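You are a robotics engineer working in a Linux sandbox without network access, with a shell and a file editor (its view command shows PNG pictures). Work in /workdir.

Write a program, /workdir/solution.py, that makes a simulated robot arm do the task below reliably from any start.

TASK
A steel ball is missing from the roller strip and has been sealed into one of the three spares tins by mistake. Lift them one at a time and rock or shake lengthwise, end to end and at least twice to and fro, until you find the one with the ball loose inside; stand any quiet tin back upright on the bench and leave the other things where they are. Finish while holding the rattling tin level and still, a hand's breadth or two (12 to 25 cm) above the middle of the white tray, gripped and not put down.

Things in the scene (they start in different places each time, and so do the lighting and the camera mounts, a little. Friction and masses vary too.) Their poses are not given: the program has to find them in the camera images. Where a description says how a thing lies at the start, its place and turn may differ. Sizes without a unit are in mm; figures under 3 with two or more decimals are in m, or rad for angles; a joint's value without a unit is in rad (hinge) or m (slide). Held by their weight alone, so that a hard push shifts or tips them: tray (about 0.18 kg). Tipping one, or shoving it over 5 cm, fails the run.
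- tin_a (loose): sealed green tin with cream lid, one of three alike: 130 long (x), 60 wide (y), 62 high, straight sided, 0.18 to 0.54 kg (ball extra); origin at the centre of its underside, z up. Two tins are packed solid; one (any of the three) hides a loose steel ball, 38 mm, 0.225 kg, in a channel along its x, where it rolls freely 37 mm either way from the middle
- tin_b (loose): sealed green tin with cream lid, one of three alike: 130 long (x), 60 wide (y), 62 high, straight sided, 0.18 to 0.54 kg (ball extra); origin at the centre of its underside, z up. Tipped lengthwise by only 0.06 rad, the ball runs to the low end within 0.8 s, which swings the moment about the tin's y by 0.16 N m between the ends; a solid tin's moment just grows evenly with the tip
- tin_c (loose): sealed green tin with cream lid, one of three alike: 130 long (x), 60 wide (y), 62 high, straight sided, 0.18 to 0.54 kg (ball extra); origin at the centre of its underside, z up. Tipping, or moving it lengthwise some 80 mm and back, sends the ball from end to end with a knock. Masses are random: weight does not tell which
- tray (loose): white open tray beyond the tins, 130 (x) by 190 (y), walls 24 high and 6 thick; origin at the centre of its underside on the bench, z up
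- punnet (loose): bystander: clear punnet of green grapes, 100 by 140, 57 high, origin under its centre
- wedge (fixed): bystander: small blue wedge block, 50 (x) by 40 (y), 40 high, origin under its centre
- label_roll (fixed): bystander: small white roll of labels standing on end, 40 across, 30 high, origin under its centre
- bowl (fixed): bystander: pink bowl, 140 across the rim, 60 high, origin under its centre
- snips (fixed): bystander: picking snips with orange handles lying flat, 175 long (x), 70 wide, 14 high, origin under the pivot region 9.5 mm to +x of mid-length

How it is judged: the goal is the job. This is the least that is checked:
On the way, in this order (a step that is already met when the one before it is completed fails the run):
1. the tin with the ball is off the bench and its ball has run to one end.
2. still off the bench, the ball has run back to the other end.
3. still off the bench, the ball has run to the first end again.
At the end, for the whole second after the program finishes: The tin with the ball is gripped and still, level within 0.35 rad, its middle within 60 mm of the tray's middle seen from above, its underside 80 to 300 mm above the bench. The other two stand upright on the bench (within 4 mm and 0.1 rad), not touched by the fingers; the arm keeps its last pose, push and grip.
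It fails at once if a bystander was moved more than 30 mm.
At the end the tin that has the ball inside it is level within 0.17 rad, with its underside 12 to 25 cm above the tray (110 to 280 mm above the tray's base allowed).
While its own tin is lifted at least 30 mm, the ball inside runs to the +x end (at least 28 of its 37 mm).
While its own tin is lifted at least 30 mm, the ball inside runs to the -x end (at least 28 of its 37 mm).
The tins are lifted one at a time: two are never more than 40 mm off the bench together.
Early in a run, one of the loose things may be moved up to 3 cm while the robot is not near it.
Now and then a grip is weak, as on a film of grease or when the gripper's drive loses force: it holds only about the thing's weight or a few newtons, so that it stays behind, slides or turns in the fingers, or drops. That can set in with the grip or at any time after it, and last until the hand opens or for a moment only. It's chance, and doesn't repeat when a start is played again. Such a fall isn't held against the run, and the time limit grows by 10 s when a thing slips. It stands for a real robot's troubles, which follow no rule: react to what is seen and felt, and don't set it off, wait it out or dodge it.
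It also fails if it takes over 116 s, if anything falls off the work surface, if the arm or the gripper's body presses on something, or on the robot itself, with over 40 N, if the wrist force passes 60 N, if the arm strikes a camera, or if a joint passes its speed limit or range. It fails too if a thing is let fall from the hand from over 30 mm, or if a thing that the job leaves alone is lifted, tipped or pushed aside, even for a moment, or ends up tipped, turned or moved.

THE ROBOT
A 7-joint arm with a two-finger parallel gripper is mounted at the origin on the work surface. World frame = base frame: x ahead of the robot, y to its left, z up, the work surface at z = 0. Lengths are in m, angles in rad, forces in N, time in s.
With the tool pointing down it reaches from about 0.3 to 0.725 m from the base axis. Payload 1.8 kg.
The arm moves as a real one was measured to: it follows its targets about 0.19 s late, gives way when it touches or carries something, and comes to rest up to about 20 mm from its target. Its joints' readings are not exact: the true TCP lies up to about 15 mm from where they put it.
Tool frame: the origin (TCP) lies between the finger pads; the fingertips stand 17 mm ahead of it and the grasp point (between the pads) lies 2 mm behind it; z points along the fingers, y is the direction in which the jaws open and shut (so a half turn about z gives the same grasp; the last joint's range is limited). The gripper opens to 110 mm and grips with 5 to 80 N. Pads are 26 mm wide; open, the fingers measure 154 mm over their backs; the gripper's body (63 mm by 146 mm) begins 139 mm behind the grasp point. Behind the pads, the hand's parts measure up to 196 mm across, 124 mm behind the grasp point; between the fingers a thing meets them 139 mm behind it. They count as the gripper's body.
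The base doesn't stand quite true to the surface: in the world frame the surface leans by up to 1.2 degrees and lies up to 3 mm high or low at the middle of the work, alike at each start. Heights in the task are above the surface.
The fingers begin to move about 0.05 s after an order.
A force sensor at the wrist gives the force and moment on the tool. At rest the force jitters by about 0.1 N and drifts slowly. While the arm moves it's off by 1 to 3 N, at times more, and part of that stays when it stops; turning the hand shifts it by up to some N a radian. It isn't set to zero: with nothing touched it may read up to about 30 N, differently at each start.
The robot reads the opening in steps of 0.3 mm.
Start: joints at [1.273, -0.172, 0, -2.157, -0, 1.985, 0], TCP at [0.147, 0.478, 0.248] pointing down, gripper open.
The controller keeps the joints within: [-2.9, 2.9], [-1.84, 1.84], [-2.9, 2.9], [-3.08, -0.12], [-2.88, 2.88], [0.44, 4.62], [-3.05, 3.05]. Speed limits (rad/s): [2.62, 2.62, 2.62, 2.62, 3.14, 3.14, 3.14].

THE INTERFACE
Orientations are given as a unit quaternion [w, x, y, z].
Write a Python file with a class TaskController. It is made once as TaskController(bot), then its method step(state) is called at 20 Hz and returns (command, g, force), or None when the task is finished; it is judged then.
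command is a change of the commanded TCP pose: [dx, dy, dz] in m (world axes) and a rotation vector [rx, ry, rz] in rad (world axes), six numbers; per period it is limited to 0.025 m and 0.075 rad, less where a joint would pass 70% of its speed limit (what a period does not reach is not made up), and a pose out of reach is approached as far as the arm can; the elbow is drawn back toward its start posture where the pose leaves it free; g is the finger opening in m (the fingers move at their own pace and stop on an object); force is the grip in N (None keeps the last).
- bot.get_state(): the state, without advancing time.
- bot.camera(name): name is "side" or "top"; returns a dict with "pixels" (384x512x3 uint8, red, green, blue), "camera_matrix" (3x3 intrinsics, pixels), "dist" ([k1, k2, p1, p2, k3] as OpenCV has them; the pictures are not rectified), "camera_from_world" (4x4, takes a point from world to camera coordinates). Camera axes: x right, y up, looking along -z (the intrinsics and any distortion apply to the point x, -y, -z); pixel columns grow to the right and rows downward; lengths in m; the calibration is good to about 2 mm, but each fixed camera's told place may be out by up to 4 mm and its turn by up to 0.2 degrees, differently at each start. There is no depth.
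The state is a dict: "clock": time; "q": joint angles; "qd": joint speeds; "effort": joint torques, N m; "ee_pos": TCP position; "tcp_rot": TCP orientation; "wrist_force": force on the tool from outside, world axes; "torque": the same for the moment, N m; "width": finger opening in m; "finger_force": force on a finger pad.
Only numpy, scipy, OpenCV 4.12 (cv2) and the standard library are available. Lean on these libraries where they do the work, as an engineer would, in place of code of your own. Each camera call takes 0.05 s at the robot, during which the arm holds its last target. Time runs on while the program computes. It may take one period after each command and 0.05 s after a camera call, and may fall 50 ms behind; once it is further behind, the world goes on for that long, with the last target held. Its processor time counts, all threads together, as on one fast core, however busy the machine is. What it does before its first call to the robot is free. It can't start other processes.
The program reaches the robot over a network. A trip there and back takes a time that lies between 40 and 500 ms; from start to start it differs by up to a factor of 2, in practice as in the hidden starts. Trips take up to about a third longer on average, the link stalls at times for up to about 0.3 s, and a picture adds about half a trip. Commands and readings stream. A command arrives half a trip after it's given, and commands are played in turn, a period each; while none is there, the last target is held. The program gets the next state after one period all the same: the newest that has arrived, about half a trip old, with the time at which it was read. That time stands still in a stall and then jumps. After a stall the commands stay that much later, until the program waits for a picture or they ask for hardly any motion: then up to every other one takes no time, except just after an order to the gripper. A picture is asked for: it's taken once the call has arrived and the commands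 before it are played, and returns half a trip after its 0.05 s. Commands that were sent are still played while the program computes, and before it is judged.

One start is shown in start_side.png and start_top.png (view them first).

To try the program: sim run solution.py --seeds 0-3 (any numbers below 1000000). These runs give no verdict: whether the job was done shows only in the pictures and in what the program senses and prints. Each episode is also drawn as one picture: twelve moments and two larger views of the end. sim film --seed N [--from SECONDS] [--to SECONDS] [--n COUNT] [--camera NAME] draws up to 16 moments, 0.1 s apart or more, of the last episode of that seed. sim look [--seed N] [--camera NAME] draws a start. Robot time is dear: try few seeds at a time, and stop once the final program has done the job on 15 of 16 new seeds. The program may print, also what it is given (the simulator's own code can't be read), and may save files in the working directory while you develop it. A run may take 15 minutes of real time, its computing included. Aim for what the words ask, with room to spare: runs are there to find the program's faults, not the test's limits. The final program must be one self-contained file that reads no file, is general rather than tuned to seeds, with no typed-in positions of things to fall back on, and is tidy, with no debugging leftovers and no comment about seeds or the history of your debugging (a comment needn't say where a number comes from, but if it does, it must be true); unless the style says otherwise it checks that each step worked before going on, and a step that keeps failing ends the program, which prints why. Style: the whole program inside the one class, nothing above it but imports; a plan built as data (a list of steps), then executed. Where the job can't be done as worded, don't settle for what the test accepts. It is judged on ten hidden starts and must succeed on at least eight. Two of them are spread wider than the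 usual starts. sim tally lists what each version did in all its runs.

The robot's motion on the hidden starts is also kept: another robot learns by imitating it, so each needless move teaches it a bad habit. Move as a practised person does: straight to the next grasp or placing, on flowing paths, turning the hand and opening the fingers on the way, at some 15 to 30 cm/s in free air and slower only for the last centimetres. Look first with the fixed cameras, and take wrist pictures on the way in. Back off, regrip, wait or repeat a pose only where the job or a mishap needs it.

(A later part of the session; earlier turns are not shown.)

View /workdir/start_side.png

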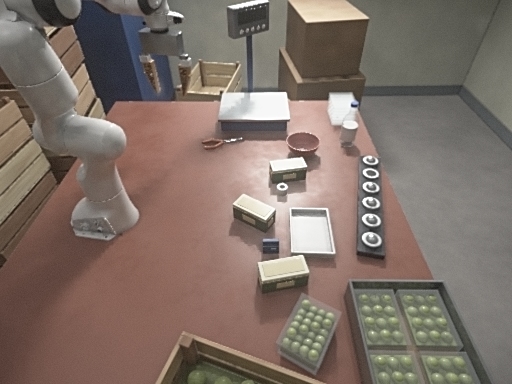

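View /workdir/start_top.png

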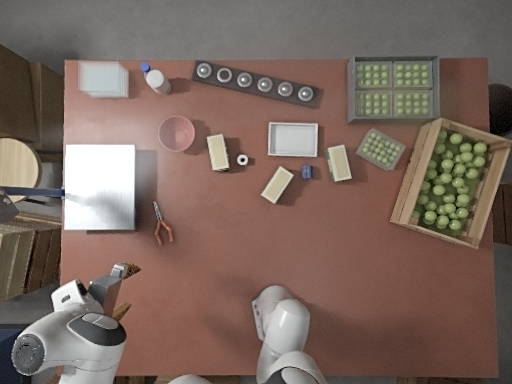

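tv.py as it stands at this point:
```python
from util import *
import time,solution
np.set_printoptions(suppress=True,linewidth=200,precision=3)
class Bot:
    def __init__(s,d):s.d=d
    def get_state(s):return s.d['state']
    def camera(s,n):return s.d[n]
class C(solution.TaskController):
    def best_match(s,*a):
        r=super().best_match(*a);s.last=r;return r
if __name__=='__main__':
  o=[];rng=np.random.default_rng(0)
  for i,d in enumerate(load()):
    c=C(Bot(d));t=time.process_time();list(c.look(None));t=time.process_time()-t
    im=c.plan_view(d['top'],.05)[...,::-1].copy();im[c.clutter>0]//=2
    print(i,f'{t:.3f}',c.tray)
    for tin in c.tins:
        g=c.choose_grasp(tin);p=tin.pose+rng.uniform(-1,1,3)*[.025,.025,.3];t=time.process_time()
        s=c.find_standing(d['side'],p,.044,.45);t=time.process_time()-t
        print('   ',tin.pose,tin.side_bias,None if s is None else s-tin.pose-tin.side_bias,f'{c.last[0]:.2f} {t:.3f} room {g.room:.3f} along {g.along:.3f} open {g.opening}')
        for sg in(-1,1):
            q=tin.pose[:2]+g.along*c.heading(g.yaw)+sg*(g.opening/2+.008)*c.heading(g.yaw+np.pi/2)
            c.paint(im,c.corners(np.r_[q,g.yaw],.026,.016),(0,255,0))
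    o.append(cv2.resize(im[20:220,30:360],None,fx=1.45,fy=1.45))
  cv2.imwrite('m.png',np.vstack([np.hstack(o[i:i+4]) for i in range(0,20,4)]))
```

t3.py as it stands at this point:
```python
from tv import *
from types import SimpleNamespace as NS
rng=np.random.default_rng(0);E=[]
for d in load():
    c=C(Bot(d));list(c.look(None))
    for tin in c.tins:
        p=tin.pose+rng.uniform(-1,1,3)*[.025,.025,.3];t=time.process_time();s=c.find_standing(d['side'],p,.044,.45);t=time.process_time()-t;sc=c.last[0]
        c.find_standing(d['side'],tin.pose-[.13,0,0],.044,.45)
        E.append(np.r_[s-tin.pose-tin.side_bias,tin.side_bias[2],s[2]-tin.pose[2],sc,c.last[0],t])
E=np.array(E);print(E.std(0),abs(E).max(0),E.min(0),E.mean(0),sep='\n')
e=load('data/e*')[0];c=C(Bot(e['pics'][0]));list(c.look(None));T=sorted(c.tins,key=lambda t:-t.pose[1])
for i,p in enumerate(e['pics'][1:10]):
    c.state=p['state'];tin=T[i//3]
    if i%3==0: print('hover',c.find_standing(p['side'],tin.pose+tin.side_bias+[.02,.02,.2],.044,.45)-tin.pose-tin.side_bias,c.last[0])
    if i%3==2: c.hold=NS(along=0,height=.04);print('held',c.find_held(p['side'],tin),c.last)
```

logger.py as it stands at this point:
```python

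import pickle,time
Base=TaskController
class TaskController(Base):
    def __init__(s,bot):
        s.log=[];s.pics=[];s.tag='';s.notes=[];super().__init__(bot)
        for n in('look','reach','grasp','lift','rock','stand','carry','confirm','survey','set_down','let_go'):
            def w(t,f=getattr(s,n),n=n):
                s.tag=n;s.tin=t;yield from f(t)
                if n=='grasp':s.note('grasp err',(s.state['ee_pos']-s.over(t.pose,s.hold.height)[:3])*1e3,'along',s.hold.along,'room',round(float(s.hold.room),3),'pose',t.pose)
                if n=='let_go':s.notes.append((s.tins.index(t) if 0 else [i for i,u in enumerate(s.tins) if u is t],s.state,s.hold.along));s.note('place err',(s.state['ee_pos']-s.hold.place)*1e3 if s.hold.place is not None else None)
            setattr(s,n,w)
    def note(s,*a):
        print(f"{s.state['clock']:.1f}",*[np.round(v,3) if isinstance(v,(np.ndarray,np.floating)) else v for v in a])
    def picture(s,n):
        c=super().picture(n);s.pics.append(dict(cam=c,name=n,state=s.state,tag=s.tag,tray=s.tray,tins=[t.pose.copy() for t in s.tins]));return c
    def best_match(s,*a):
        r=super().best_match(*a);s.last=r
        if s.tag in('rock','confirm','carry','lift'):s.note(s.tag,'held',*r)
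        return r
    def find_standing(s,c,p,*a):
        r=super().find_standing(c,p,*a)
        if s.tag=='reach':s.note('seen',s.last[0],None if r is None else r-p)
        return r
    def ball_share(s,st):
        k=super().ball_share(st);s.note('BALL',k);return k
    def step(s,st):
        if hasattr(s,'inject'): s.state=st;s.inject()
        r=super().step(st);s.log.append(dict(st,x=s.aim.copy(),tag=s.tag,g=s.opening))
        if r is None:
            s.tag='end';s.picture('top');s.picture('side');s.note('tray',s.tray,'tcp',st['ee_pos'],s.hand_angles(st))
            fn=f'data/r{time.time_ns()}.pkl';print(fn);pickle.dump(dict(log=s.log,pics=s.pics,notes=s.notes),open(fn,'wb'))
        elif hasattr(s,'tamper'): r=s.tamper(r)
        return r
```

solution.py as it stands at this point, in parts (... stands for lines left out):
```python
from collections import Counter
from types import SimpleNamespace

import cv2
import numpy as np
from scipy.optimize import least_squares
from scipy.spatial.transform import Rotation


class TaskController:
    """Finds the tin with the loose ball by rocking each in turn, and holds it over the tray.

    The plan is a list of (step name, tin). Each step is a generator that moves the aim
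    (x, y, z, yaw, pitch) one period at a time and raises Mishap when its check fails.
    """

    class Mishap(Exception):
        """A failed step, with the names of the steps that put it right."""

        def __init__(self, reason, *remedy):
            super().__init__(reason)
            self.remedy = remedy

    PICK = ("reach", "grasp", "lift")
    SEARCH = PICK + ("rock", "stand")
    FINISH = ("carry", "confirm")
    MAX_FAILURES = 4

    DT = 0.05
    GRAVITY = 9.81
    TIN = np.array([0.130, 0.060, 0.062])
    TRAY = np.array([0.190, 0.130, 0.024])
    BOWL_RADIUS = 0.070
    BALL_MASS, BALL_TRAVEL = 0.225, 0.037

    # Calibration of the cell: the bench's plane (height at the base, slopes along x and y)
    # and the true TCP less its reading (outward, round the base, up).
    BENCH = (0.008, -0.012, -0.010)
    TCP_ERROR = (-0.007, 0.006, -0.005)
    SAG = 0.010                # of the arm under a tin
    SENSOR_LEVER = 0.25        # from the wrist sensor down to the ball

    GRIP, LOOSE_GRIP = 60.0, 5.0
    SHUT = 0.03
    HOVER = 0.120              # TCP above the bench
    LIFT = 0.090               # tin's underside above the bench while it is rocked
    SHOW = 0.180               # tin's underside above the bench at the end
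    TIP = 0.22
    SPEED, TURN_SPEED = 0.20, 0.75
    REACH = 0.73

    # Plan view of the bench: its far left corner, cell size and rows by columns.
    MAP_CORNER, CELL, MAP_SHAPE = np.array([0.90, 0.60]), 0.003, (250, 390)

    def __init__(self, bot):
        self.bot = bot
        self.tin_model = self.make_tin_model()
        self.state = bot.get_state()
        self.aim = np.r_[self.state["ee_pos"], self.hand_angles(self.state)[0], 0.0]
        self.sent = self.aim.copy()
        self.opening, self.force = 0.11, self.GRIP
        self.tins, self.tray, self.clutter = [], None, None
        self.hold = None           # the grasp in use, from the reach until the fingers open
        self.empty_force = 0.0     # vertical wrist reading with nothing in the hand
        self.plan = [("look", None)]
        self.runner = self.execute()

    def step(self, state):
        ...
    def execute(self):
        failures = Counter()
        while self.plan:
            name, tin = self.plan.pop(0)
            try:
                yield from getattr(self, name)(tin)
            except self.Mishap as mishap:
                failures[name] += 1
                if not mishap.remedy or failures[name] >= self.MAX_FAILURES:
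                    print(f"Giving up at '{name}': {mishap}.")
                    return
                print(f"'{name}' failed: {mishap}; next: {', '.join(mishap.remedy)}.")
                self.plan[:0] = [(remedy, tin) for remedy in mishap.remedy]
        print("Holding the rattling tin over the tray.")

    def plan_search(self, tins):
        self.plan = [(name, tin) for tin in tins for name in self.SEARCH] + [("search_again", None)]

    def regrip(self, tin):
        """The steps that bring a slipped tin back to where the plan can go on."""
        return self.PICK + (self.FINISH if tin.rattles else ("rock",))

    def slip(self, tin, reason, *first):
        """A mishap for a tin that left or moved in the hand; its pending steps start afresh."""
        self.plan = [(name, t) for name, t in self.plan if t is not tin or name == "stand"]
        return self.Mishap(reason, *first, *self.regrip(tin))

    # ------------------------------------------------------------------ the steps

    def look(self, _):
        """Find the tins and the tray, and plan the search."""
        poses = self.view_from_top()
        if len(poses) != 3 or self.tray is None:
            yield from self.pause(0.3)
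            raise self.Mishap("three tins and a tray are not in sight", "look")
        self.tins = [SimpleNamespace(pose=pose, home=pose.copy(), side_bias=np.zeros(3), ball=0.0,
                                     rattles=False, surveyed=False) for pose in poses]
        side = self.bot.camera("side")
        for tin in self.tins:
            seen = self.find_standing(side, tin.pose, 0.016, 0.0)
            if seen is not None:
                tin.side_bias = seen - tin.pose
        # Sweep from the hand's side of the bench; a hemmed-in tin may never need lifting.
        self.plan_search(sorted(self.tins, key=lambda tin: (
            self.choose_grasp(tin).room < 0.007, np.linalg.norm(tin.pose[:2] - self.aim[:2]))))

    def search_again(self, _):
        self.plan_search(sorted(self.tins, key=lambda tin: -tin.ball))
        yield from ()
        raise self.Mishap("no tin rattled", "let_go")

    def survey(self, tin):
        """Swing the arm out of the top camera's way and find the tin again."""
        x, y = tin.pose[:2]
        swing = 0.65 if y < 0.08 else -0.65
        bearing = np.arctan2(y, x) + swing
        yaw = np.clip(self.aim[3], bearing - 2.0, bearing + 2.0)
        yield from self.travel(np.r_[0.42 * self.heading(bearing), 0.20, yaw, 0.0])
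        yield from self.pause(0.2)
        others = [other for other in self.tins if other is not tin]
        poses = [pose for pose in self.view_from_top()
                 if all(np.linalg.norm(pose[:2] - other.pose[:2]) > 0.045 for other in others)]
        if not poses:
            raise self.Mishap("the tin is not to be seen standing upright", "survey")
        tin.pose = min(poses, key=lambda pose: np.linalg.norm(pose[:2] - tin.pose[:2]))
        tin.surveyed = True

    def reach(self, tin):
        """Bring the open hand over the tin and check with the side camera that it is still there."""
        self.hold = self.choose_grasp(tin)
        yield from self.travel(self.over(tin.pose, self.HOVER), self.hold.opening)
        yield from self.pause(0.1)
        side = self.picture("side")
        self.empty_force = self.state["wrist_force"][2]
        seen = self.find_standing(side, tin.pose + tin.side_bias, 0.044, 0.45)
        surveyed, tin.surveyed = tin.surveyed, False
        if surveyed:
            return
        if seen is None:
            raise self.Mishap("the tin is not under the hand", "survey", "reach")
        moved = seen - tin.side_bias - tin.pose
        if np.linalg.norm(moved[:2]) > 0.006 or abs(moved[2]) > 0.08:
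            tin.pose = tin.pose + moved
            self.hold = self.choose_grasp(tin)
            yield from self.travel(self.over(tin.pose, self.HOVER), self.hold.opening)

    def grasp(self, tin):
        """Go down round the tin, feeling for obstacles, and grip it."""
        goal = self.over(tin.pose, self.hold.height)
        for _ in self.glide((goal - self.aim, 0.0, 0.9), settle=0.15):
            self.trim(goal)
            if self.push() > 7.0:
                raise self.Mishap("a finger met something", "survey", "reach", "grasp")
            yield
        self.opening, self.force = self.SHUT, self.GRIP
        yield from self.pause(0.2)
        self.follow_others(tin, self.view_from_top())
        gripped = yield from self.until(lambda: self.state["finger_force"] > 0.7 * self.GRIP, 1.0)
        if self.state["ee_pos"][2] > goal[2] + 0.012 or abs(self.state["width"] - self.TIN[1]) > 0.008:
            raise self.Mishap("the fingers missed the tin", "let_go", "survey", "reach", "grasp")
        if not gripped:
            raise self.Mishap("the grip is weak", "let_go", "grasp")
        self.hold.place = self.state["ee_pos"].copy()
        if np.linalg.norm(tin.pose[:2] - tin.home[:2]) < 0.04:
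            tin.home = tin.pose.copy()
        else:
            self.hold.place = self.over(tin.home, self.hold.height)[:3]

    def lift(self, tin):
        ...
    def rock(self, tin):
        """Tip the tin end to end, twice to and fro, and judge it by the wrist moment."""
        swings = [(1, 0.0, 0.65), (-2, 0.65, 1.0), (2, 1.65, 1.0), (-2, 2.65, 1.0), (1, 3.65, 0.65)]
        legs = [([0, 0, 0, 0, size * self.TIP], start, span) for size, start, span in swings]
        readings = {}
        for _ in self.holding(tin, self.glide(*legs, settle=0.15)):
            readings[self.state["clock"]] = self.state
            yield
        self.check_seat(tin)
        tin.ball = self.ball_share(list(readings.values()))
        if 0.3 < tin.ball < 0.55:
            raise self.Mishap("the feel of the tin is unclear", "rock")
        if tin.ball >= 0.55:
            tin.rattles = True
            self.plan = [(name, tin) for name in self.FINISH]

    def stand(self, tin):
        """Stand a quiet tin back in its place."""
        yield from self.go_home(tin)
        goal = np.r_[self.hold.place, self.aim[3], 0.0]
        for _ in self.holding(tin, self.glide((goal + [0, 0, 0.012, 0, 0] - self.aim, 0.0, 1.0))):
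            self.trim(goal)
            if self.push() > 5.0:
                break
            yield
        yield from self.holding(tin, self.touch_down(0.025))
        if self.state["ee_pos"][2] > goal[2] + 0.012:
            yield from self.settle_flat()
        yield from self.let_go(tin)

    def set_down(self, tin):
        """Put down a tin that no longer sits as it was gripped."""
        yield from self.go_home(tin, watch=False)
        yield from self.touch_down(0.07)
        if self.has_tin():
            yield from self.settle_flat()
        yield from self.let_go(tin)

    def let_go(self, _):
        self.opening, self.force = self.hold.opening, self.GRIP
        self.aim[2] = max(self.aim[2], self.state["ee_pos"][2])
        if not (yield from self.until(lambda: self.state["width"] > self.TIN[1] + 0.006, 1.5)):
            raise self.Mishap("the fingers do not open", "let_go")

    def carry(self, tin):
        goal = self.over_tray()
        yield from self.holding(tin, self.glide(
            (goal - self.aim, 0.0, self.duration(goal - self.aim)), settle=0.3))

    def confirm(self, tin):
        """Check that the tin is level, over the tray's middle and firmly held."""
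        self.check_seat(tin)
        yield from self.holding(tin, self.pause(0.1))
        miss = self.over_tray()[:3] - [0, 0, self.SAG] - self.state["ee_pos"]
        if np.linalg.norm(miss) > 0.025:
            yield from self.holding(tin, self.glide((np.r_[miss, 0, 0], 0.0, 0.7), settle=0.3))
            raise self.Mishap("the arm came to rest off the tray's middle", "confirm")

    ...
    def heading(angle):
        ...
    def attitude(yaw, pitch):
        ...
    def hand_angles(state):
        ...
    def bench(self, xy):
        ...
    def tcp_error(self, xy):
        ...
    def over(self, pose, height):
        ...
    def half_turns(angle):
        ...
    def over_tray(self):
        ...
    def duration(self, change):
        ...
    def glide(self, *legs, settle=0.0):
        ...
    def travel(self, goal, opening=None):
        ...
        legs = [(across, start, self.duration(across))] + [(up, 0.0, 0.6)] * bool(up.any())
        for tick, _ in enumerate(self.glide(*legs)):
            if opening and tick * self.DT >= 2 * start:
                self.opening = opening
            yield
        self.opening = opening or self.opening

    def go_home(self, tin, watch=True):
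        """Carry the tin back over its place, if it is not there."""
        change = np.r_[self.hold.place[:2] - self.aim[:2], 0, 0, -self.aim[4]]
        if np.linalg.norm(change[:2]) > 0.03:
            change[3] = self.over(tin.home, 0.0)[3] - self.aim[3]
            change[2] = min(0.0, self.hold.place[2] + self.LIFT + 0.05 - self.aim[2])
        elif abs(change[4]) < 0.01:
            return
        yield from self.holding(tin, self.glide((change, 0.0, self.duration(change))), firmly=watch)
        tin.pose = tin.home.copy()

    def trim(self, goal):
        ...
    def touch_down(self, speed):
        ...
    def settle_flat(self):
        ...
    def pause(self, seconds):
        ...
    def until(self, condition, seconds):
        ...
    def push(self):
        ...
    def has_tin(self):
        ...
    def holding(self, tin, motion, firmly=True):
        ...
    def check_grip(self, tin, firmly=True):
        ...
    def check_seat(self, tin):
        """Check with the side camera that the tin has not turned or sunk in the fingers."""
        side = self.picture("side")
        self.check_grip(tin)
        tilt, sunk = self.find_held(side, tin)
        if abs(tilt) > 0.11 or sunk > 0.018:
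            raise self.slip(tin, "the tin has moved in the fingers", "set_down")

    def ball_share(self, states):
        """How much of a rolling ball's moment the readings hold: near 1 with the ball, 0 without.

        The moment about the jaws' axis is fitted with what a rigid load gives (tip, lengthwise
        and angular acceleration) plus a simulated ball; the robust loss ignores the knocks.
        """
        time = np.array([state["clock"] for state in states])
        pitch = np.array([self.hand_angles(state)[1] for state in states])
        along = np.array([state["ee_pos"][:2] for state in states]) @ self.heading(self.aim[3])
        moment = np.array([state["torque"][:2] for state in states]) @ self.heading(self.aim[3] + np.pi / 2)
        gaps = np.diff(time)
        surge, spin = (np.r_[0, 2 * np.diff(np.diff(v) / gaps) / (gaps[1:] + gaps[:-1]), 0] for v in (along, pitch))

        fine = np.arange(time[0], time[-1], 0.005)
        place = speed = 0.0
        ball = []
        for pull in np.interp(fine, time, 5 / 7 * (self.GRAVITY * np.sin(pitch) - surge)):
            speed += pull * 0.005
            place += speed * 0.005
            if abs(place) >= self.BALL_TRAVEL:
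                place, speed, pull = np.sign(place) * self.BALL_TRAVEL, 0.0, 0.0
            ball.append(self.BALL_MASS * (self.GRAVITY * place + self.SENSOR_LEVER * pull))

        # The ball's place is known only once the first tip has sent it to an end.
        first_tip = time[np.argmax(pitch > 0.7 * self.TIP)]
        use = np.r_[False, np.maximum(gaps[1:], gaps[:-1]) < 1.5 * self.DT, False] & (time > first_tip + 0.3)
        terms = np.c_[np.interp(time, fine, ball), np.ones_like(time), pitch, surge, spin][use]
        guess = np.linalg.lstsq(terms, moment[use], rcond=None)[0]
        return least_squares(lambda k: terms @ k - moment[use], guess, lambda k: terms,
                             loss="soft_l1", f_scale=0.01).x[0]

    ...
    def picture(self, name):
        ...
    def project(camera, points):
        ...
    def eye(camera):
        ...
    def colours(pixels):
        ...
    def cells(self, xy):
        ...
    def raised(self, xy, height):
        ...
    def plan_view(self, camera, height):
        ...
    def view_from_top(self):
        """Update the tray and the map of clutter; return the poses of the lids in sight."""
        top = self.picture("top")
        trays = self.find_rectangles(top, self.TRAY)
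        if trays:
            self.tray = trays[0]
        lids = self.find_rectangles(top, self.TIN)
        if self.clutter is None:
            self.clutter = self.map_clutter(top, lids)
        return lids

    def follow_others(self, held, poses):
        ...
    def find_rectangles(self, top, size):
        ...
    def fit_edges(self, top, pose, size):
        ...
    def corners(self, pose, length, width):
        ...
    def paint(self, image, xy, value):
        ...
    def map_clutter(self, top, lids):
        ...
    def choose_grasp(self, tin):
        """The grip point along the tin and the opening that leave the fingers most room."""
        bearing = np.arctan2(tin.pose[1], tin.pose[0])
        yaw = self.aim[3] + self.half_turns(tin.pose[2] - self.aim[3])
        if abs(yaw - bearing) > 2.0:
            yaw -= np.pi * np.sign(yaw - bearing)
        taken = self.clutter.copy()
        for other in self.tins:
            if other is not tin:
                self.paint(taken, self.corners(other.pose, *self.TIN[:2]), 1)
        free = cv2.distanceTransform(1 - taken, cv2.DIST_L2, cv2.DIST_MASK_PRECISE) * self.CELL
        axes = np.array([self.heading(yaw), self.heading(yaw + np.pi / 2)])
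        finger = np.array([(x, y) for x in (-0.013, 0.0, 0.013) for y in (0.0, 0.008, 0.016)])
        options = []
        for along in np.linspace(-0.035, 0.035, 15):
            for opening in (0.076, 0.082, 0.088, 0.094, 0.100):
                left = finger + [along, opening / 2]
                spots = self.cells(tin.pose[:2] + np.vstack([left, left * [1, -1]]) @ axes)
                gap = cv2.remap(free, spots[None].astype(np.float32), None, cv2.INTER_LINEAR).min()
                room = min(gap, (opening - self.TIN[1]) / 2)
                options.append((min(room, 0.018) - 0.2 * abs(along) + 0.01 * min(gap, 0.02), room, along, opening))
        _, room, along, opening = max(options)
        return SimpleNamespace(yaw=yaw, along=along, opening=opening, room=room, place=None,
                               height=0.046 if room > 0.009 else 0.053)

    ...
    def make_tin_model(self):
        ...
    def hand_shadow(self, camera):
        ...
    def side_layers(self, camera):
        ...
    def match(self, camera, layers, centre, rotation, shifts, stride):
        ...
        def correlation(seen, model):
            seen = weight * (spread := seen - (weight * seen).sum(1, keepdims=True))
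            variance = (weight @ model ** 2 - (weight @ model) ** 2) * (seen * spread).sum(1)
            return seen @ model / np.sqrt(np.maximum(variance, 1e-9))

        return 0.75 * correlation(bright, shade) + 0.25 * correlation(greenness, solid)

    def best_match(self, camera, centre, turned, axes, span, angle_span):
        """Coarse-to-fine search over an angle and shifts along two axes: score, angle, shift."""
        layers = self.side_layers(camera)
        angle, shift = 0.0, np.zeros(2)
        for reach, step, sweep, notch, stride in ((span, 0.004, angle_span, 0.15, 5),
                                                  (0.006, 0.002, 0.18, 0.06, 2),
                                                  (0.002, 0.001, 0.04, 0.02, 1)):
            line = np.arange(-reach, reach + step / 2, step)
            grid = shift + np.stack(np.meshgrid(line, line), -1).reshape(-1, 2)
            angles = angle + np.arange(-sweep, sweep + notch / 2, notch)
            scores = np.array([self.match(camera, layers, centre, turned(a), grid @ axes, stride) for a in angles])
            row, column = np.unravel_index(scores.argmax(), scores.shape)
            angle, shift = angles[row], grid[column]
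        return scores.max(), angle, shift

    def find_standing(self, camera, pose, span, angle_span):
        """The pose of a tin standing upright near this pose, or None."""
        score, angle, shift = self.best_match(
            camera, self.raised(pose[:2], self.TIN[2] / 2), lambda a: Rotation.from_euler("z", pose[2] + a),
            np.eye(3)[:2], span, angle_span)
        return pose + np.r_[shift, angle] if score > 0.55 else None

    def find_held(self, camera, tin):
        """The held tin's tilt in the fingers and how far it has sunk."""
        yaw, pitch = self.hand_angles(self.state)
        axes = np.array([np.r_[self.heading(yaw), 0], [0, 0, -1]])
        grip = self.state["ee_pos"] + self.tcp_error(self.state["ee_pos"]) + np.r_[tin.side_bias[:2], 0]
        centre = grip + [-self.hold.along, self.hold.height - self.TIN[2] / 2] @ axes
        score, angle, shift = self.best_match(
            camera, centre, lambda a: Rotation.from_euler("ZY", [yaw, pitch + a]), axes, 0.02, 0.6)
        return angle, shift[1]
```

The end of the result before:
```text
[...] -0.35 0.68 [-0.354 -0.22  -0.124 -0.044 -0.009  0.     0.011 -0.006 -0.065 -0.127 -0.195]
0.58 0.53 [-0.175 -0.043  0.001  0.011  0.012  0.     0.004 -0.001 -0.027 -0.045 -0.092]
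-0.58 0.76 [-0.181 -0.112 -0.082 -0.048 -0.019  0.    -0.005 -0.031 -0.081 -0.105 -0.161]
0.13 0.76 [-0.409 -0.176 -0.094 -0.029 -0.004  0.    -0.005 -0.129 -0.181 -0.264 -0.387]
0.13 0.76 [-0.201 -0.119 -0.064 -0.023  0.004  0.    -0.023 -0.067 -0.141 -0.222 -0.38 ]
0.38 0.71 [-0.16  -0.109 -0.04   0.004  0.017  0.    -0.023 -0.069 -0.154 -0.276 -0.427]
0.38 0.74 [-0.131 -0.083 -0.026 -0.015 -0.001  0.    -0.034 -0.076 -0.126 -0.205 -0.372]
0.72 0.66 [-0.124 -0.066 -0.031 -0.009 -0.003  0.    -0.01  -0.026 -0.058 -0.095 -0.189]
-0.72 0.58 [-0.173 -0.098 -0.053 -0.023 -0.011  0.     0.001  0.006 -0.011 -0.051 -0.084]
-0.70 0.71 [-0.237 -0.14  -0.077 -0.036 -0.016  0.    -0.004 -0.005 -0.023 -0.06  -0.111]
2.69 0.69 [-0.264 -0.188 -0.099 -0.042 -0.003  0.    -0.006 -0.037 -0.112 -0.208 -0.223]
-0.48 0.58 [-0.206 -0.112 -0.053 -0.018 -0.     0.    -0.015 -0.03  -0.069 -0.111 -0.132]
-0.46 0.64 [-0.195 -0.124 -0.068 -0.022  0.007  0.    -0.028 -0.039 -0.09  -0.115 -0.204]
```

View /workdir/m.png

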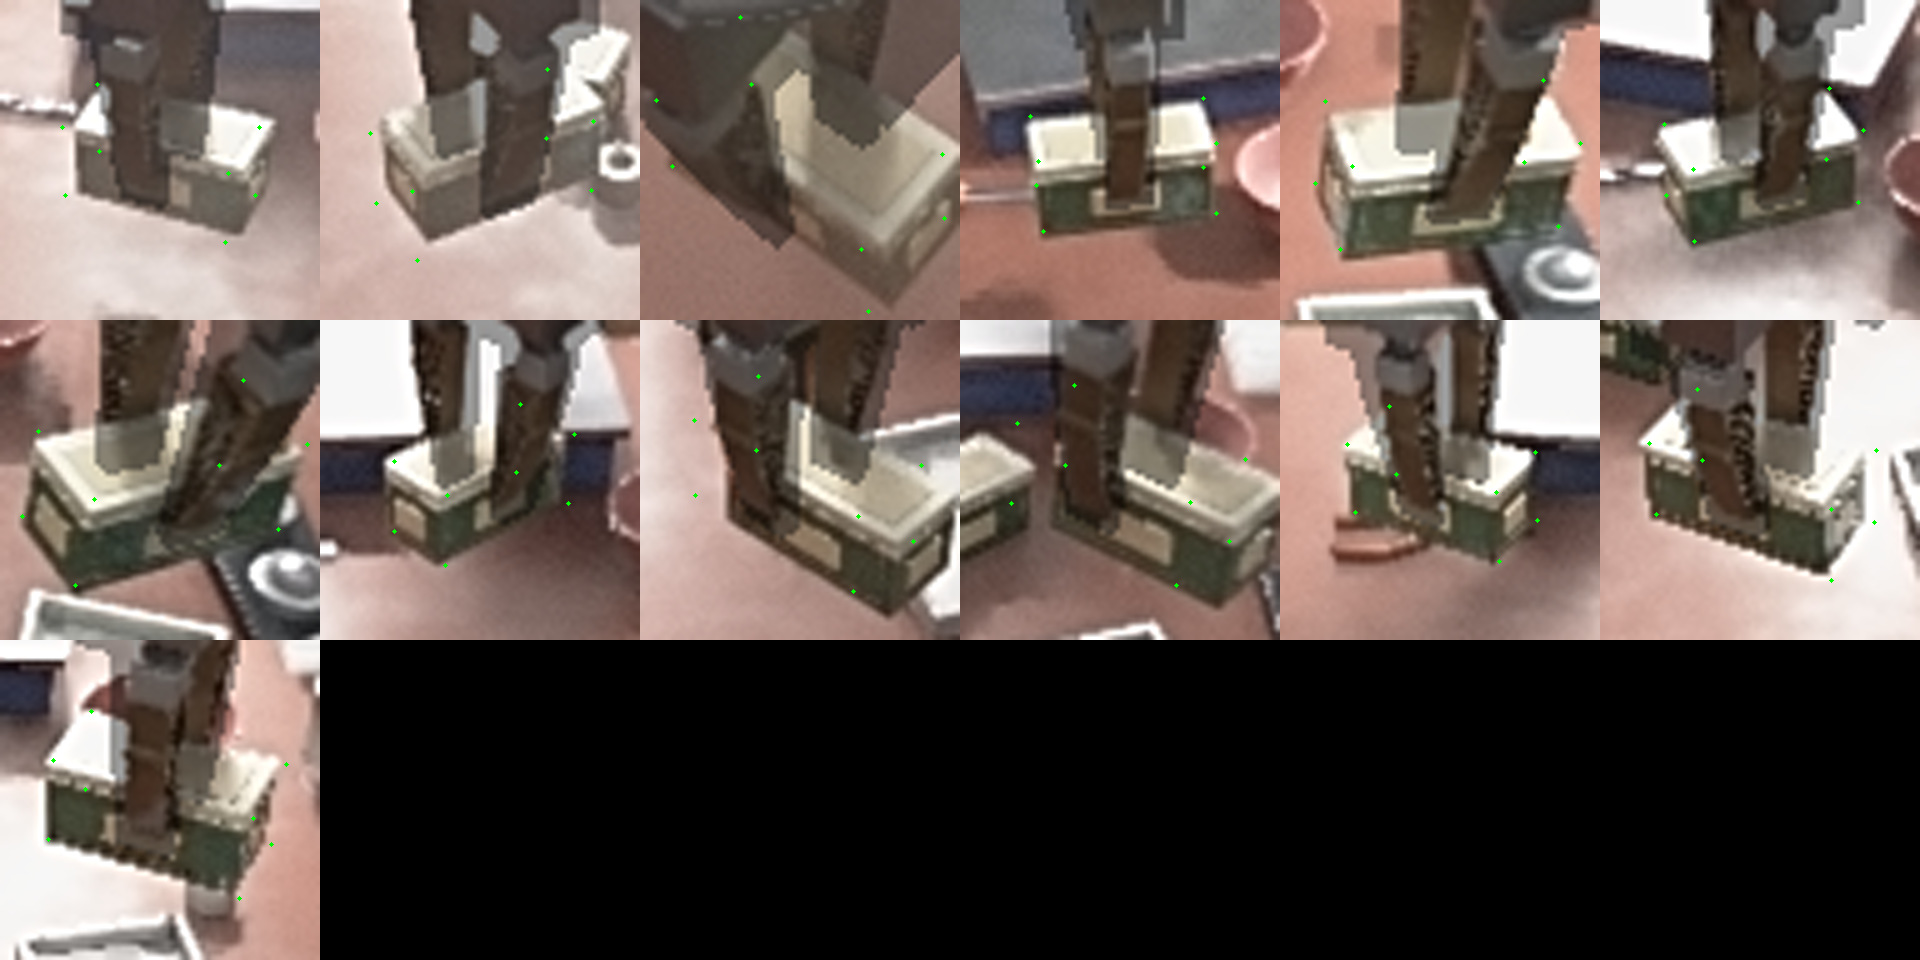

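```bash
cd /workdir; cat > t5.py <<'E'
from tv import *
class V(C):
    def match(self, camera, layers, centre, rotation, shifts, stride):
        points, normals, shade = (part[::stride] for part in self.tin_model)
        view = self.eye(camera) - centre
        facing = rotation.apply(normals) @ view > 0.12 * np.linalg.norm(view)
        inside = self.project(camera, centre + rotation.apply(points[facing]))
        box = (np.array(list(np.ndindex(2, 2, 2))) - 0.5) * (self.TIN + 0.009)
        hull = cv2.convexHull(self.project(camera, centre + rotation.apply(box)))[:, 0]
        around = np.vstack([np.linspace(a, b, 2 + int(np.linalg.norm(b - a) / (1.3*stride))) for a, b in zip(hull, np.roll(hull, 1, axis=0))])
        slide = self.project(camera, centre + shifts) - self.project(camera, centre)
        P=np.vstack([inside, around]).astype('f4')
        bright, greenness, weight = cv2.split(cv2.remap(layers, (P + slide[:, None]).astype(np.float32), None, cv2.INTER_LINEAR))
        solid = np.r_[np.ones(len(inside)), np.zeros(len(around))].astype(np.float32)
        shade = np.r_[shade[facing], np.zeros(len(around))].astype(np.float32)
        from scipy.spatial.distance import cdist
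        K=np.exp(-cdist(P,P,'sqeuclidean').astype('f4')/(2*self.sig**2))
        def co(seen,model,w):
            n=w@K+1e-6;a=seen-(w*seen)@K/n;b=model-(w*model)@K/n
            return (w*a*b).sum(1)/np.sqrt((w*a*a).sum(1)*(w*b*b).sum(1)+1e-9)
        return (1-self.wg)*co(bright,shade,weight*(solid+self.ring*(1-solid)))+self.wg*co(greenness,solid,weight)
D=load();S=[]
for d in D:
    c=C(Bot(d));list(c.look(None));S+=[(d,t.pose) for t in c.tins]
P=[(p['side'],p['state'],.0) for p in load('data/e*')[0]['pics'][3:10:3]]+[(p['cam'],p['state'],0) for e in load('data/r*') for p in e['pics'] if p['tag'] in('rock','confirm')]
for sig,ring,wg in[(100,1,.25),(100,0,.25),(5,1,.25),(5,0,.25),(5,.3,.25),(3,.3,.25),(3,0,.25),(5,0,0.1),(8,.2,.25)]:
    V.sig,V.ring,V.wg=sig,ring,wg;rng=np.random.default_rng(0);E=[];H=[]
    for d,p in S:
        c=V(Bot(d));t=time.process_time();q=p+rng.uniform(-1,1,3)*[.025,.025,.3];r=c.best_match(d['side'],c.raised(q[:2],.031),lambda a:Rot.from_euler('z',q[2]+a),np.eye(3)[:2],.044,.45);t=time.process_time()-t
        c.find_standing(d['side'],p-[.14,0,0],.044,.45)
        E.append([q[2]+r[1]-p[2],np.linalg.norm(q[:2]+r[2]-p[:2]),r[0],c.last[0],t])
    for cam,st,_ in P:
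        c=V(Bot(dict(state=st)));yaw,pitch=c.hand_angles(st);axes=np.array([np.r_[c.heading(yaw),0],[0,0,-1]]);ce=st['ee_pos']+c.tcp_error(st['ee_pos'])-[0,0,.009]
        r=c.best_match(cam,ce,lambda a:Rot.from_euler('ZY',[yaw,pitch+a]),axes,.032,.6);H.append(r[:2])
    E=np.array(E);H=np.array(H);print(sig,ring,wg,f'yaw sd {E[:,0].std():.3f} max {abs(E[:,0]).max():.3f} pos {E[:,1].max():.3f} true min {E[:,2].min():.2f} false max {E[:,3].max():.2f} t {E[:,4].mean():.3f} | held sd {H[:,1].std():.3f} max {abs(H[:,1]).max():.2f} min {H[:,0].min():.2f}')
E
OMP_NUM_THREADS=1 python3 t5.py
```

```text
100 1 0.25 yaw sd 0.034 max 0.152 pos 0.012 true min 0.65 false max 0.61 t 0.082 | held sd 0.037 max 0.10 min 0.54
100 0 0.25 yaw sd 0.033 max 0.152 pos 0.012 true min 0.72 false max 0.71 t 0.082 | held sd 0.037 max 0.11 min 0.62
5 1 0.25 yaw sd 0.028 max 0.142 pos 0.012 true min 0.52 false max 0.44 t 0.082 | held sd 0.026 max 0.04 min 0.48
5 0 0.25 yaw sd 0.019 max 0.070 pos 0.012 true min 0.56 false max 0.53 t 0.076 | held sd 0.168 max 0.58 min 0.46
5 0.3 0.25 yaw sd 0.027 max 0.142 pos 0.012 true min 0.54 false max 0.43 t 0.076 | held sd 0.025 max 0.06 min 0.48
3 0.3 0.25 yaw sd 0.020 max 0.070 pos 0.012 true min 0.45 false max 0.42 t 0.380 | held sd 0.023 max 0.06 min 0.39
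3 0 0.25 yaw sd 0.017 max 0.070 pos 0.012 true min 0.44 false max 0.46 t 0.315 | held sd 0.225 max 0.66 min 0.25
5 0 0.1 yaw sd 0.019 max 0.070 pos 0.012 true min 0.62 false max 0.61 t 0.082 | held sd 0.179 max 0.66 min 0.46
8 0.2 0.25 yaw sd 0.028 max 0.152 pos 0.012 true min 0.63 false max 0.52 t 0.080 | held sd 0.050 max 0.17 min 0.52
```

```bash
cd /workdir; python3 - <<'E'
s=open('solution.py').read()
def rep(a,b):
    global s
    assert s.count(a)==1,(s.count(a),a);s=s.replace(a,b)
def span(a,b,new):
    global s
    i=s.index(a);j=s.index(b,i);s=s[:i]+new+s[j:]
rep('from scipy.spatial.transform','from scipy.spatial.distance import cdist\nfrom scipy.spatial.transform')
rep('("reach", "grasp", "lift")','("reach", "descend", "grip", "lift")')
rep("(-0.007, 0.006, -0.005)","(-0.006, 0.007, -0.005)")
rep("    SENSOR_LEVER = 0.25        # from the wrist sensor down to the ball\n","    SENSOR_LEVER = 0.25        # from the wrist sensor down to the ball\n    HAND_INERTIA = 0.026       # wrist moment per angular acceleration about the TCP\n")
rep("0.20, 0.75","0.20, 0.9")
rep('self.plan = [("look", None)]','self.plan = [("look", None), ("search", None)]')
rep("        self.hold = None ","        self.tray_sightings = 0\n        self.hold = None ")
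rep("yield from getattr(self, name)(tin)","yield from getattr(self, name)(tin) or ()")
rep("Each step is a generator that moves the aim\n    (x, y, z, yaw, pitch) one period at a time and raises Mishap when its check fails.","A step moves the aim (x, y, z, yaw, pitch),\n    yielding once a period, and raises Mishap when its check fails.")
span("    def plan_search","    # ------------------------------------------------------------------ the steps",'''    def search(self, _):
        """Plan a sweep of the tins from the hand's side; a hemmed-in one, last, may never need lifting."""
        order = sorted(self.tins, key=lambda tin: (
            -tin.ball, self.choose_grasp(tin).room < 0.007, np.linalg.norm(tin.pose[:2] - self.aim[:2])))
        for tin in order:
            tin.rattles = None
        self.plan = [(name, tin) for tin in order for name in self.SEARCH] + [("none_found", None)]

    def none_found(self, _):
        raise self.Mishap("no tin rattled", "search")

    def slip(self, tin, reason, *first):
        """The mishap for a tin that left or moved in the hand: what is left to do with it is planned anew."""
        self.plan = [step for step in self.plan if step[1] is not tin]
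        rest = {None: self.SEARCH, True: self.PICK + self.FINISH, False: ("reach",)}[tin.rattles]
        return self.Mishap(reason, *first, *rest)

''')
rep('"""Find the tins and the tray, and plan the search."""','"""Find the tins and the tray, and note how the side camera differs from the top one."""')
rep("rattles=False, surveyed=False","rattles=None, surveyed=False")
rep('''            if seen is not None:
                tin.side_bias = seen - tin.pose
''','''            if seen is not None and np.linalg.norm((seen - tin.pose)[:2]) < 0.017:
                tin.side_bias[:2] = (seen - tin.pose)[:2]
''')
span("        # Sweep from","    def survey","\n")
rep('''        x, y = tin.pose[:2]
        swing = 0.65 if y < 0.08 else -0.65
        bearing = np.arctan2(y, x) + swing
''','''        bearing = np.arctan2(tin.pose[1], tin.pose[0])
        swung = np.arctan2(self.aim[1], self.aim[0]) - bearing
        bearing -= 0.65 * np.sign(swung if abs(swung) > 0.5 else bearing - 0.15)
''')
rep("abs(moved[2]) > 0.08","abs(moved[2]) > 0.1")
span("    def grasp(self","        self.opening, self.force = self.SHUT",'''    def descend(self, tin):
        """Go down round the tin, feeling for obstacles."""
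        goal = self.over(tin.pose, self.hold.height)
        for _ in self.glide((goal - self.aim, 0.0, 0.85), settle=0.15):
            self.trim(goal)
            if self.push() > 7.0:
                raise self.Mishap("a finger met something", "survey", "reach", "descend")
            yield

    def grip(self, tin):
        """Shut the fingers; meanwhile see whether anything else has been moved."""
''')
rep('''        if self.state["ee_pos"][2] > goal[2] + 0.012 or abs(self.state["width"] - self.TIN[1]) > 0.008:
            raise self.Mishap("the fingers missed the tin", "let_go", "survey", "reach", "grasp")''','''        stopped_short = self.state["ee_pos"][2] > self.aim[2] + 0.012
        if stopped_short or abs(self.state["width"] - self.TIN[1]) > 0.008:
            raise self.Mishap("the fingers missed the tin", "let_go", "survey", "reach", "descend", "grip")''')
rep('"let_go", "grasp")','"let_go", "grip")')
span("        self.check_seat(tin)\n        tin.ball","    def set_down",'''        tin.ball = self.ball_share(list(readings.values()))
        if tin.ball > 0.55:
            tin.rattles = True
            self.plan = [(name, tin) for name in self.FINISH]
            return
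        # A tin that hangs askew keeps its ball at one end and would pass for a quiet one.
        self.check_seat(tin)
        if tin.ball > 0.3:
            raise self.Mishap("the feel of the tin is unclear", "rock")
        tin.rattles = False

    def stand(self, tin):
        """Stand a quiet tin back in its place."""
        yield from self.go_home(tin)
        goal = np.r_[self.hold.place, self.aim[3], 0.0]
        lowering = self.glide((goal + [0, 0, 0.012, 0, 0] - self.aim, 0.0, 1.0))
        for _ in self.holding(tin, lowering, firmly=False):
            self.trim(goal)
            if self.push() > 5.0:
                break
            yield
        yield from self.holding(tin, self.touch_down(0.025), firmly=False)
        if self.state["ee_pos"][2] > goal[2] + 0.012:
            yield from self.settle_flat()
        yield from self.let_go(tin)

''')
rep("self.go_home(tin, watch=False)","self.go_home(tin)")
rep("def go_home(self, tin, watch=True)","def go_home(self, tin)");rep("firmly=watch","firmly=False")
rep('''    def carry(self, tin):
''','''    def carry(self, tin):
        """Take the rattling tin to its place over the tray."""
        if self.tray_sightings < 2:
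            self.follow_tray(self.picture("side"))
''')
rep("        if abs(tilt) > 0.11 or sunk > 0.018:","        if score < 0.22 or abs(tilt) > 0.12 or sunk > 0.015:")
rep("tilt, sunk = self.find_held","score, tilt, sunk = self.find_held")
rep('''The held tin's tilt in the fingers and how far it has sunk.''','''How well the held tin is seen, its tilt in the fingers and how far it has sunk.''')
rep("axes, 0.02, 0.6)\n        return angle, shift[1]","axes, 0.024, 0.9)\n        return score, angle, shift[1]")
rep('''        The moment about the jaws' axis is fitted with what a rigid load gives (tip, lengthwise
        and angular acceleration) plus a simulated ball; the robust loss ignores the knocks.''','''        The moment about the jaws' axis is fitted with what a rigid load gives (tip and lengthwise
        acceleration) plus a simulated ball; the robust loss keeps the knocks from upsetting the fit.''')
rep('''pitch, surge, spin][use]
        guess = np.linalg.lstsq(terms, moment[use], rcond=None)[0]
        return least_squares(lambda k: terms @ k - moment[use], guess''','''pitch, surge][use]
        felt = (moment - self.HAND_INERTIA * spin)[use]
        guess = np.linalg.lstsq(terms, felt, rcond=None)[0]
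        return least_squares(lambda k: terms @ k - felt, guess''')
rep('''        if trays:
            self.tray = trays[0]
''','''        for pose in trays:
            if self.tray is None or np.linalg.norm(pose[:2] - self.tray[:2]) < 0.06:
                self.tray = pose
                self.tray_sightings += bool(self.tins) or not self.tray_sightings
''')
span("        bearing = np.arctan2(tin.pose[1], tin.pose[0])\n        yaw = self.aim","        for other in self.tins:\n            if other is not tin",'''        bearing = np.arctan2(tin.pose[1], tin.pose[0])
        # Of the two equal grasps, take the shorter turn, leaning to the middle of the wrist's range.
        yaws = bearing + self.half_turns(tin.pose[2] - bearing) + np.array([-np.pi, 0, np.pi])
        yaw = min(yaws[np.abs(yaws - bearing) < 2.2], key=lambda y: abs(y - self.aim[3]) + 0.5 * abs(y))
        taken = self.clutter.copy()
        self.paint(taken, self.corners(self.tray, *self.TRAY[:2]), 1)
''')
rep("cv2.DIST_MASK_PRECISE) * self.CELL","cv2.DIST_MASK_PRECISE) * self.CELL - self.CELL / 2")
rep("height=0.046 if room > 0.009 else 0.053","height=0.048 if room > 0.009 else 0.054")
span("    def match(self","    def best_match",'''    def silhouette(self, camera, centre, rotation, size, spacing):
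        """Pixels along the outline of a box."""
        box = (np.array(list(np.ndindex(2, 2, 2))) - 0.5) * size
        hull = cv2.convexHull(self.project(camera, centre + rotation.apply(box)))[:, 0]
        return np.vstack([np.linspace(a, b, 2 + int(np.linalg.norm(b - a) / spacing))
                          for a, b in zip(hull, np.roll(hull, 1, axis=0))]).astype(np.float32)

    def sample(self, camera, layers, pixels, centre, shifts):
        """The layers at a thing's pixels, one row for each shift of the thing from its centre."""
        slide = self.project(camera, centre + shifts) - self.project(camera, centre)
        return cv2.split(cv2.remap(layers, pixels + slide[:, None], None, cv2.INTER_LINEAR))

    @staticmethod
    def square_grid(reach, step):
        line = np.arange(-reach, reach + step / 2, step)
        return np.stack(np.meshgrid(line, line), -1).reshape(-1, 2)

    def match(self, camera, layers, centre, rotation, shifts, stride):
        """How well the tin, so turned, fits the picture at each shift from the centre (at most 1)."""
        points, normals, shade = (part[::stride] for part in self.tin_model)
        view = self.eye(camera) - centre
        facing = rotation.apply(normals) @ view > 0.12 * np.linalg.norm(view)
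        inside = self.project(camera, centre + rotation.apply(points[facing]))
        around = self.silhouette(camera, centre, rotation, self.TIN + 0.009, 1.3 * stride)
        pixels = np.vstack([inside, around])
        bright, greenness, free = self.sample(camera, layers, pixels, centre, shifts)
        solid = np.r_[np.ones(len(inside)), np.zeros(len(around))].astype(np.float32)
        shade = np.r_[shade[facing], np.zeros(len(around))].astype(np.float32)
        near = np.exp(-np.minimum(cdist(pixels, pixels, "sqeuclidean") / 40, 15)).astype(np.float32)

        def correlation(seen, model, weight):
            """Correlation of the differences from the local mean, which glare hardly alters."""
            total = weight @ near + 1e-6
            seen, model = (v - (weight * v) @ near / total for v in (seen, model))
            spread = (weight * seen ** 2).sum(1) * (weight * model ** 2).sum(1)
            return (weight * seen * model).sum(1) / np.sqrt(spread + 1e-9)

        return 0.75 * correlation(bright, shade, free * (0.3 + 0.7 * solid)) + 0.25 * correlation(greenness, solid, free)

''')
rep('''            line = np.arange(-reach, reach + step / 2, step)
            grid = shift + np.stack(np.meshgrid(line, line), -1).reshape(-1, 2)
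''','''            grid = shift + self.square_grid(reach, step)
''')
rep("            row, column = np.unravel","            scores -= 0.08 * np.abs(angles)[:, None]\n            row, column = np.unravel")
rep("score > 0.55 ","score > 0.42 ")
s+='''
    def follow_tray(self, camera):
        """Find the tray's outline near its last place: pale just inside, red bench just outside."""
        layers = self.side_layers(camera)
        centre, rotation = self.raised(self.tray[:2], self.TRAY[2] / 2), Rotation.from_euler("z", self.tray[2])
        shifts = self.square_grid(0.039, 0.003) @ np.eye(3)[:2]
        paleness = []
        for margin in (-0.009, 0.009):
            outline = self.silhouette(camera, centre, rotation, self.TRAY + margin, 1.5)
            _, greenness, free = self.sample(camera, layers, outline, centre, shifts)
            paleness.append((greenness * free).sum(1) / (free.sum(1) + 1e-6))
        contrast = paleness[0] - paleness[1]
        shift = shifts[contrast.argmax()]
        if contrast.max() > 0.012 and np.linalg.norm(shift) > 0.01:
            self.tray = self.tray + shift
'''
rep("self.tray_sightings += bool(self.tins) or not self.tray_sightings","self.tray_rechecked = bool(self.tins)")
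rep("self.tray_sightings = 0","self.tray_rechecked = False")
rep("if self.tray_sightings < 2:","if not self.tray_rechecked:")
open('solution.py','w').write(s)
l=open('logger.py').read()
l=l.replace("'grasp','lift'","'descend','grip','lift'").replace("n=='grasp'","n=='grip'")
open('logger.py','w').write(l)
E
cat > t6.py <<'E'
from tv import *
rng=np.random.default_rng(0);E=[]
for d in load():
    c=C(Bot(d));list(c.look(None));T=c.tray.copy();a=rng.uniform(0,7);c.tray=T+np.r_[c.heading(a)*.028,0];c.follow_tray(d['side']);E.append(np.linalg.norm(c.tray-T))
print(np.array(E));E=[]
for e in load('data/r*'):
  T=e['pics'][-1]['tray']
  for p in e['pics']:
    if p['tag'] in('rock','confirm'):
        c.state=p['state'];c.tray=T+np.r_[c.heading(rng.uniform(0,7))*.028,0];c.follow_tray(p['cam']);E.append(np.linalg.norm(c.tray-T))
print(np.array(E))
E
export OMP_NUM_THREADS=1; python3 t6.py; python3 t3.py; cat solution.py logger.py > dev.py; sim run dev.py --seeds 4-9
```

```text
[0.005 0.005 0.008 0.01  0.017 0.006 0.007 0.007 0.001 0.012 0.021 0.011 0.014 0.016 0.002 0.012 0.002 0.005 0.007 0.011]
[0.005 0.004 0.002 0.003 0.002 0.008 0.006 0.012 0.006 0.011]
[0.001 0.001 0.02  0.    0.02  0.071 0.086 0.016]
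[0.003 0.002 0.07  0.    0.07  0.837 0.415 0.113]
[-0.003 -0.002 -0.038  0.    -0.038  0.496  0.096  0.049]
[-0.    -0.     0.001  0.     0.001  0.741  0.274  0.083]
hover [0.    0.001 0.   ] 0.6209732
held (np.float32(0.6322359), np.float64(0.06000000000000011), np.float64(-0.005)) (np.float32(0.6322359), np.float64(0.06000000000000011), array([ 0.013, -0.005]))
hover [-0.001 -0.001 -0.01 ] 0.61179286
held (np.float32(0.4898167), np.float64(1.1102230246251565e-16), np.float64(-0.003)) (np.float32(0.4898167), np.float64(1.1102230246251565e-16), array([ 0.008, -0.003]))
hover [ 0.    -0.002  0.   ] 0.7173092
held (np.float32(0.65337265), np.float64(1.1102230246251565e-16), np.float64(-0.006)) (np.float32(0.65337265), np.float64(1.1102230246251565e-16), array([ 0.013, -0.006]))
seed 4: ran (25.88 s, 0.31 s of it while the program computed)
  peaks (forces smoothed over 0.04 s; joint_speed as a share of its limit): {'wrist_N': 7.53, 'joint_speed': 0.37}
  printed:
    3.5 seen 0.709 [ 0.  0. -0.]
    5.1 grasp err [ 1.206 -0.381 -1.398] along 0.0 room 0.02 pose [0.392 0.175 0.072]
    10.3 BALL -0.047
    10.6 rock held 0.708 -0.02 [-0.003 -0.002]
    12.9 place err [-3.736 -0.686 -0.305]
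    14.8 seen 0.717 [-0.002  0.     0.02 ]
    16.4 grasp err [-3.024 -1.986 -1.889] along 0.0 room 0.02 pose [0.47  0.029 3.01 ]
    21.6 BALL 0.754
    23.6 confirm held 0.73 -0.04 [ 0.004 -0.002]
    Holding the rattling tin over the tray.
    24.5 tray [ 0.659 -0.046  1.357] tcp [ 0.661 -0.056  0.229] [-0.143  0.002]
    data/r1799215937243004926.pkl
seed 5: ran (15.22 s, 0.12 s of it while the program computed)
  peaks (forces smoothed over 0.04 s; joint_speed as a share of its limit): {'wrist_N': 8.46, 'joint_speed': 0.25}
  printed:
    2.7 seen 0.728 [0.   0.   0.09]
    4.3 grasp err [ 1.741 -0.881 -1.806] along 0.0 room 0.02 pose [0.354 0.342 3.032]
    9.5 BALL 0.738
    13.2 confirm held 0.57 -0.02 [-0.002  0.   ]
    Holding the rattling tin over the tray.
    13.8 tray [ 0.684 -0.107  1.759] tcp [ 0.686 -0.113  0.228] [-0.12   0.005]
    data/r1799215928084774207.pkl
seed 6: ran (39.35 s, 0.34 s of it while the program computed)
  peaks (forces smoothed over 0.04 s; joint_speed as a share of its limit): {'wrist_N': 6.83, 'joint_speed': 0.38}
  printed:
    3.6 seen 0.778 [-0.001  0.    -0.   ]
    5.1 grasp err [ 0.132  0.094 -2.705] along 0.0 room 0.02 pose [0.549 0.303 0.722]
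    10.3 BALL -0.077
    10.6 rock held 0.69 -0.04 [-0.006 -0.011]
    12.8 place err [-4.091 -1.895 -0.733]
    15.9 seen 0.759 [-0.001  0.     0.   ]
    17.5 grasp err [ 0.256  0.153 -2.504] along -0.005 room 0.018 pose [ 0.559 -0.098  2.511]
    22.7 BALL -0.093
    23.0 rock held 0.66 0.0 [-0.005  0.   ]
    25.3 place err [-4.704 -0.106 -0.749]
    27.4 seen 0.758 [ 0.    -0.001  0.   ]
    29.0 grasp err [-3.649  2.227 -1.748] along 0.0 room 0.02 pose [ 0.413 -0.279  2.524]
    34.2 BALL 0.645
    37.3 confirm held 0.643 -0.02 [ 0.005 -0.002]
    Holding the rattling tin over the tray.
    38.0 tray [0.719 0.041 1.564] tcp [0.723 0.034 0.229] [-0.612  0.005]
    data/r1799215954909624715.pkl
seed 7: ran (38.62 s, 0.41 s of it while the program computed)
  peaks (forces smoothed over 0.04 s; joint_speed as a share of its limit): {'wrist_N': 9.56, 'joint_speed': 0.46}
  printed:
    3.7 seen 0.612 [0. 0. 0.]
    5.2 grasp err [-1.927  0.48  -3.158] along 0.0 room 0.011 pose [0.572 0.297 2.576]
    10.4 BALL -0.185
    10.7 rock held 0.669 -0.02 [0.001 0.001]
    13.0 place err [-4.447 -2.559 -0.857]
    15.7 seen 0.711 [ 0.  0. -0.]
    17.2 grasp err [-4.035  0.194 -2.012] along -0.03 room 0.018 pose [0.534 0.137 0.893]
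    22.4 BALL -0.16
    22.7 rock held 0.51 -0.06 [-0.004 -0.017]
    25.0 place err [-3.352 -0.857 -0.764]
    27.7 seen 0.85 [ 0.  0. -0.]
    29.2 grasp err [-3.147 -0.117 -1.631] along 0.0 room 0.02 pose [ 0.404 -0.188  1.578]
    34.4 BALL 0.876
    36.5 confirm held 0.671 0.02 [0.012 0.008]
    Holding the rattling tin over the tray.
    37.2 tray [ 0.639 -0.13   1.33 ] tcp [ 0.639 -0.132  0.226] [ 1.586 -0.022]
    data/r1799215955511334612.pkl
seed 8: ran (27.17 s, 0.26 s of it while the program computed)
  peaks (forces smoothed over 0.04 s; joint_speed as a share of its limit): {'wrist_N': 6.7, 'joint_speed': 0.46}
  printed:
    3.8 seen 0.661 [0.   0.   0.02]
    5.5 grasp err [ 1.509  0.774 -2.559] along 0.0 room 0.02 pose [0.499 0.241 2.987]
    10.7 BALL -0.045
    11.1 rock held 0.617 0.0 [-0.003 -0.003]
    13.6 place err [-3.568 -3.286 -0.723]
    16.0 seen 0.666 [0.001 0.    0.   ]
    17.7 grasp err [-1.217  0.652 -2.39 ] along 0.0 room 0.02 pose [ 0.548 -0.007  2.788]
    22.9 BALL 0.813
    24.8 confirm held 0.759 -0.02 [ 0.001 -0.001]
    Holding the rattling tin over the tray.
    25.8 tray [0.731 0.019 1.933] tcp [0.728 0.007 0.23 ] [-0.344 -0.003]
    data/r1799215967831430934.pkl
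seed 9: ran (37.9 s, 0.32 s of it while the program computed)
  peaks (forces smoothed over 0.04 s; joint_speed as a share of its limit): {'wrist_N': 7.75, 'joint_speed': 0.33}
  printed:
    3.4 seen 0.769 [-0.001  0.     0.02 ]
    5.0 grasp err [ 0.832 -0.19  -1.862] along 0.0 room 0.02 pose [0.441 0.184 3.055]
    10.2 BALL -0.023
    10.4 rock held 0.584 0.06 [-0.002  0.002]
    12.5 place err [-2.803 -2.357  1.898]
    14.7 seen 0.711 [0. 0. 0.]
    16.2 grasp err [-4.719 -1.934 -1.74 ] along 0.0 room 0.02 pose [ 0.454 -0.048  2.894]
    21.4 BALL -0.112
    21.7 rock held 0.603 -0.04 [ 0.004 -0.006]
    23.8 place err [-5.016  0.186 -0.215]
    26.3 seen 0.71 [-0.001  0.     0.   ]
    27.8 grasp err [-2.82   1.777 -2.324] along 0.0 room 0.02 pose [ 0.39  -0.305  1.545]
    33.0 BALL 0.898
    35.9 confirm held 0.448 -0.02 [ 0.007 -0.009]
    Holding the rattling tin over the tray.
    36.5 tray [ 0.723 -0.099  1.31 ] tcp [ 0.718 -0.105  0.228] [-1.591  0.005]
    data/r1799215996157049773.pkl
seed 4 drawn, picture: /workdir/pics/film_32_4.png
seed 5 drawn, picture: /workdir/pics/film_32_5.png
seed 6 drawn, picture: /workdir/pics/film_32_6.png
seed 7 drawn, picture: /workdir/pics/film_32_7.png
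seed 8 drawn, picture: /workdir/pics/film_32_8.png
seed 9 drawn, picture: /workdir/pics/film_32_9.png
6 run
```

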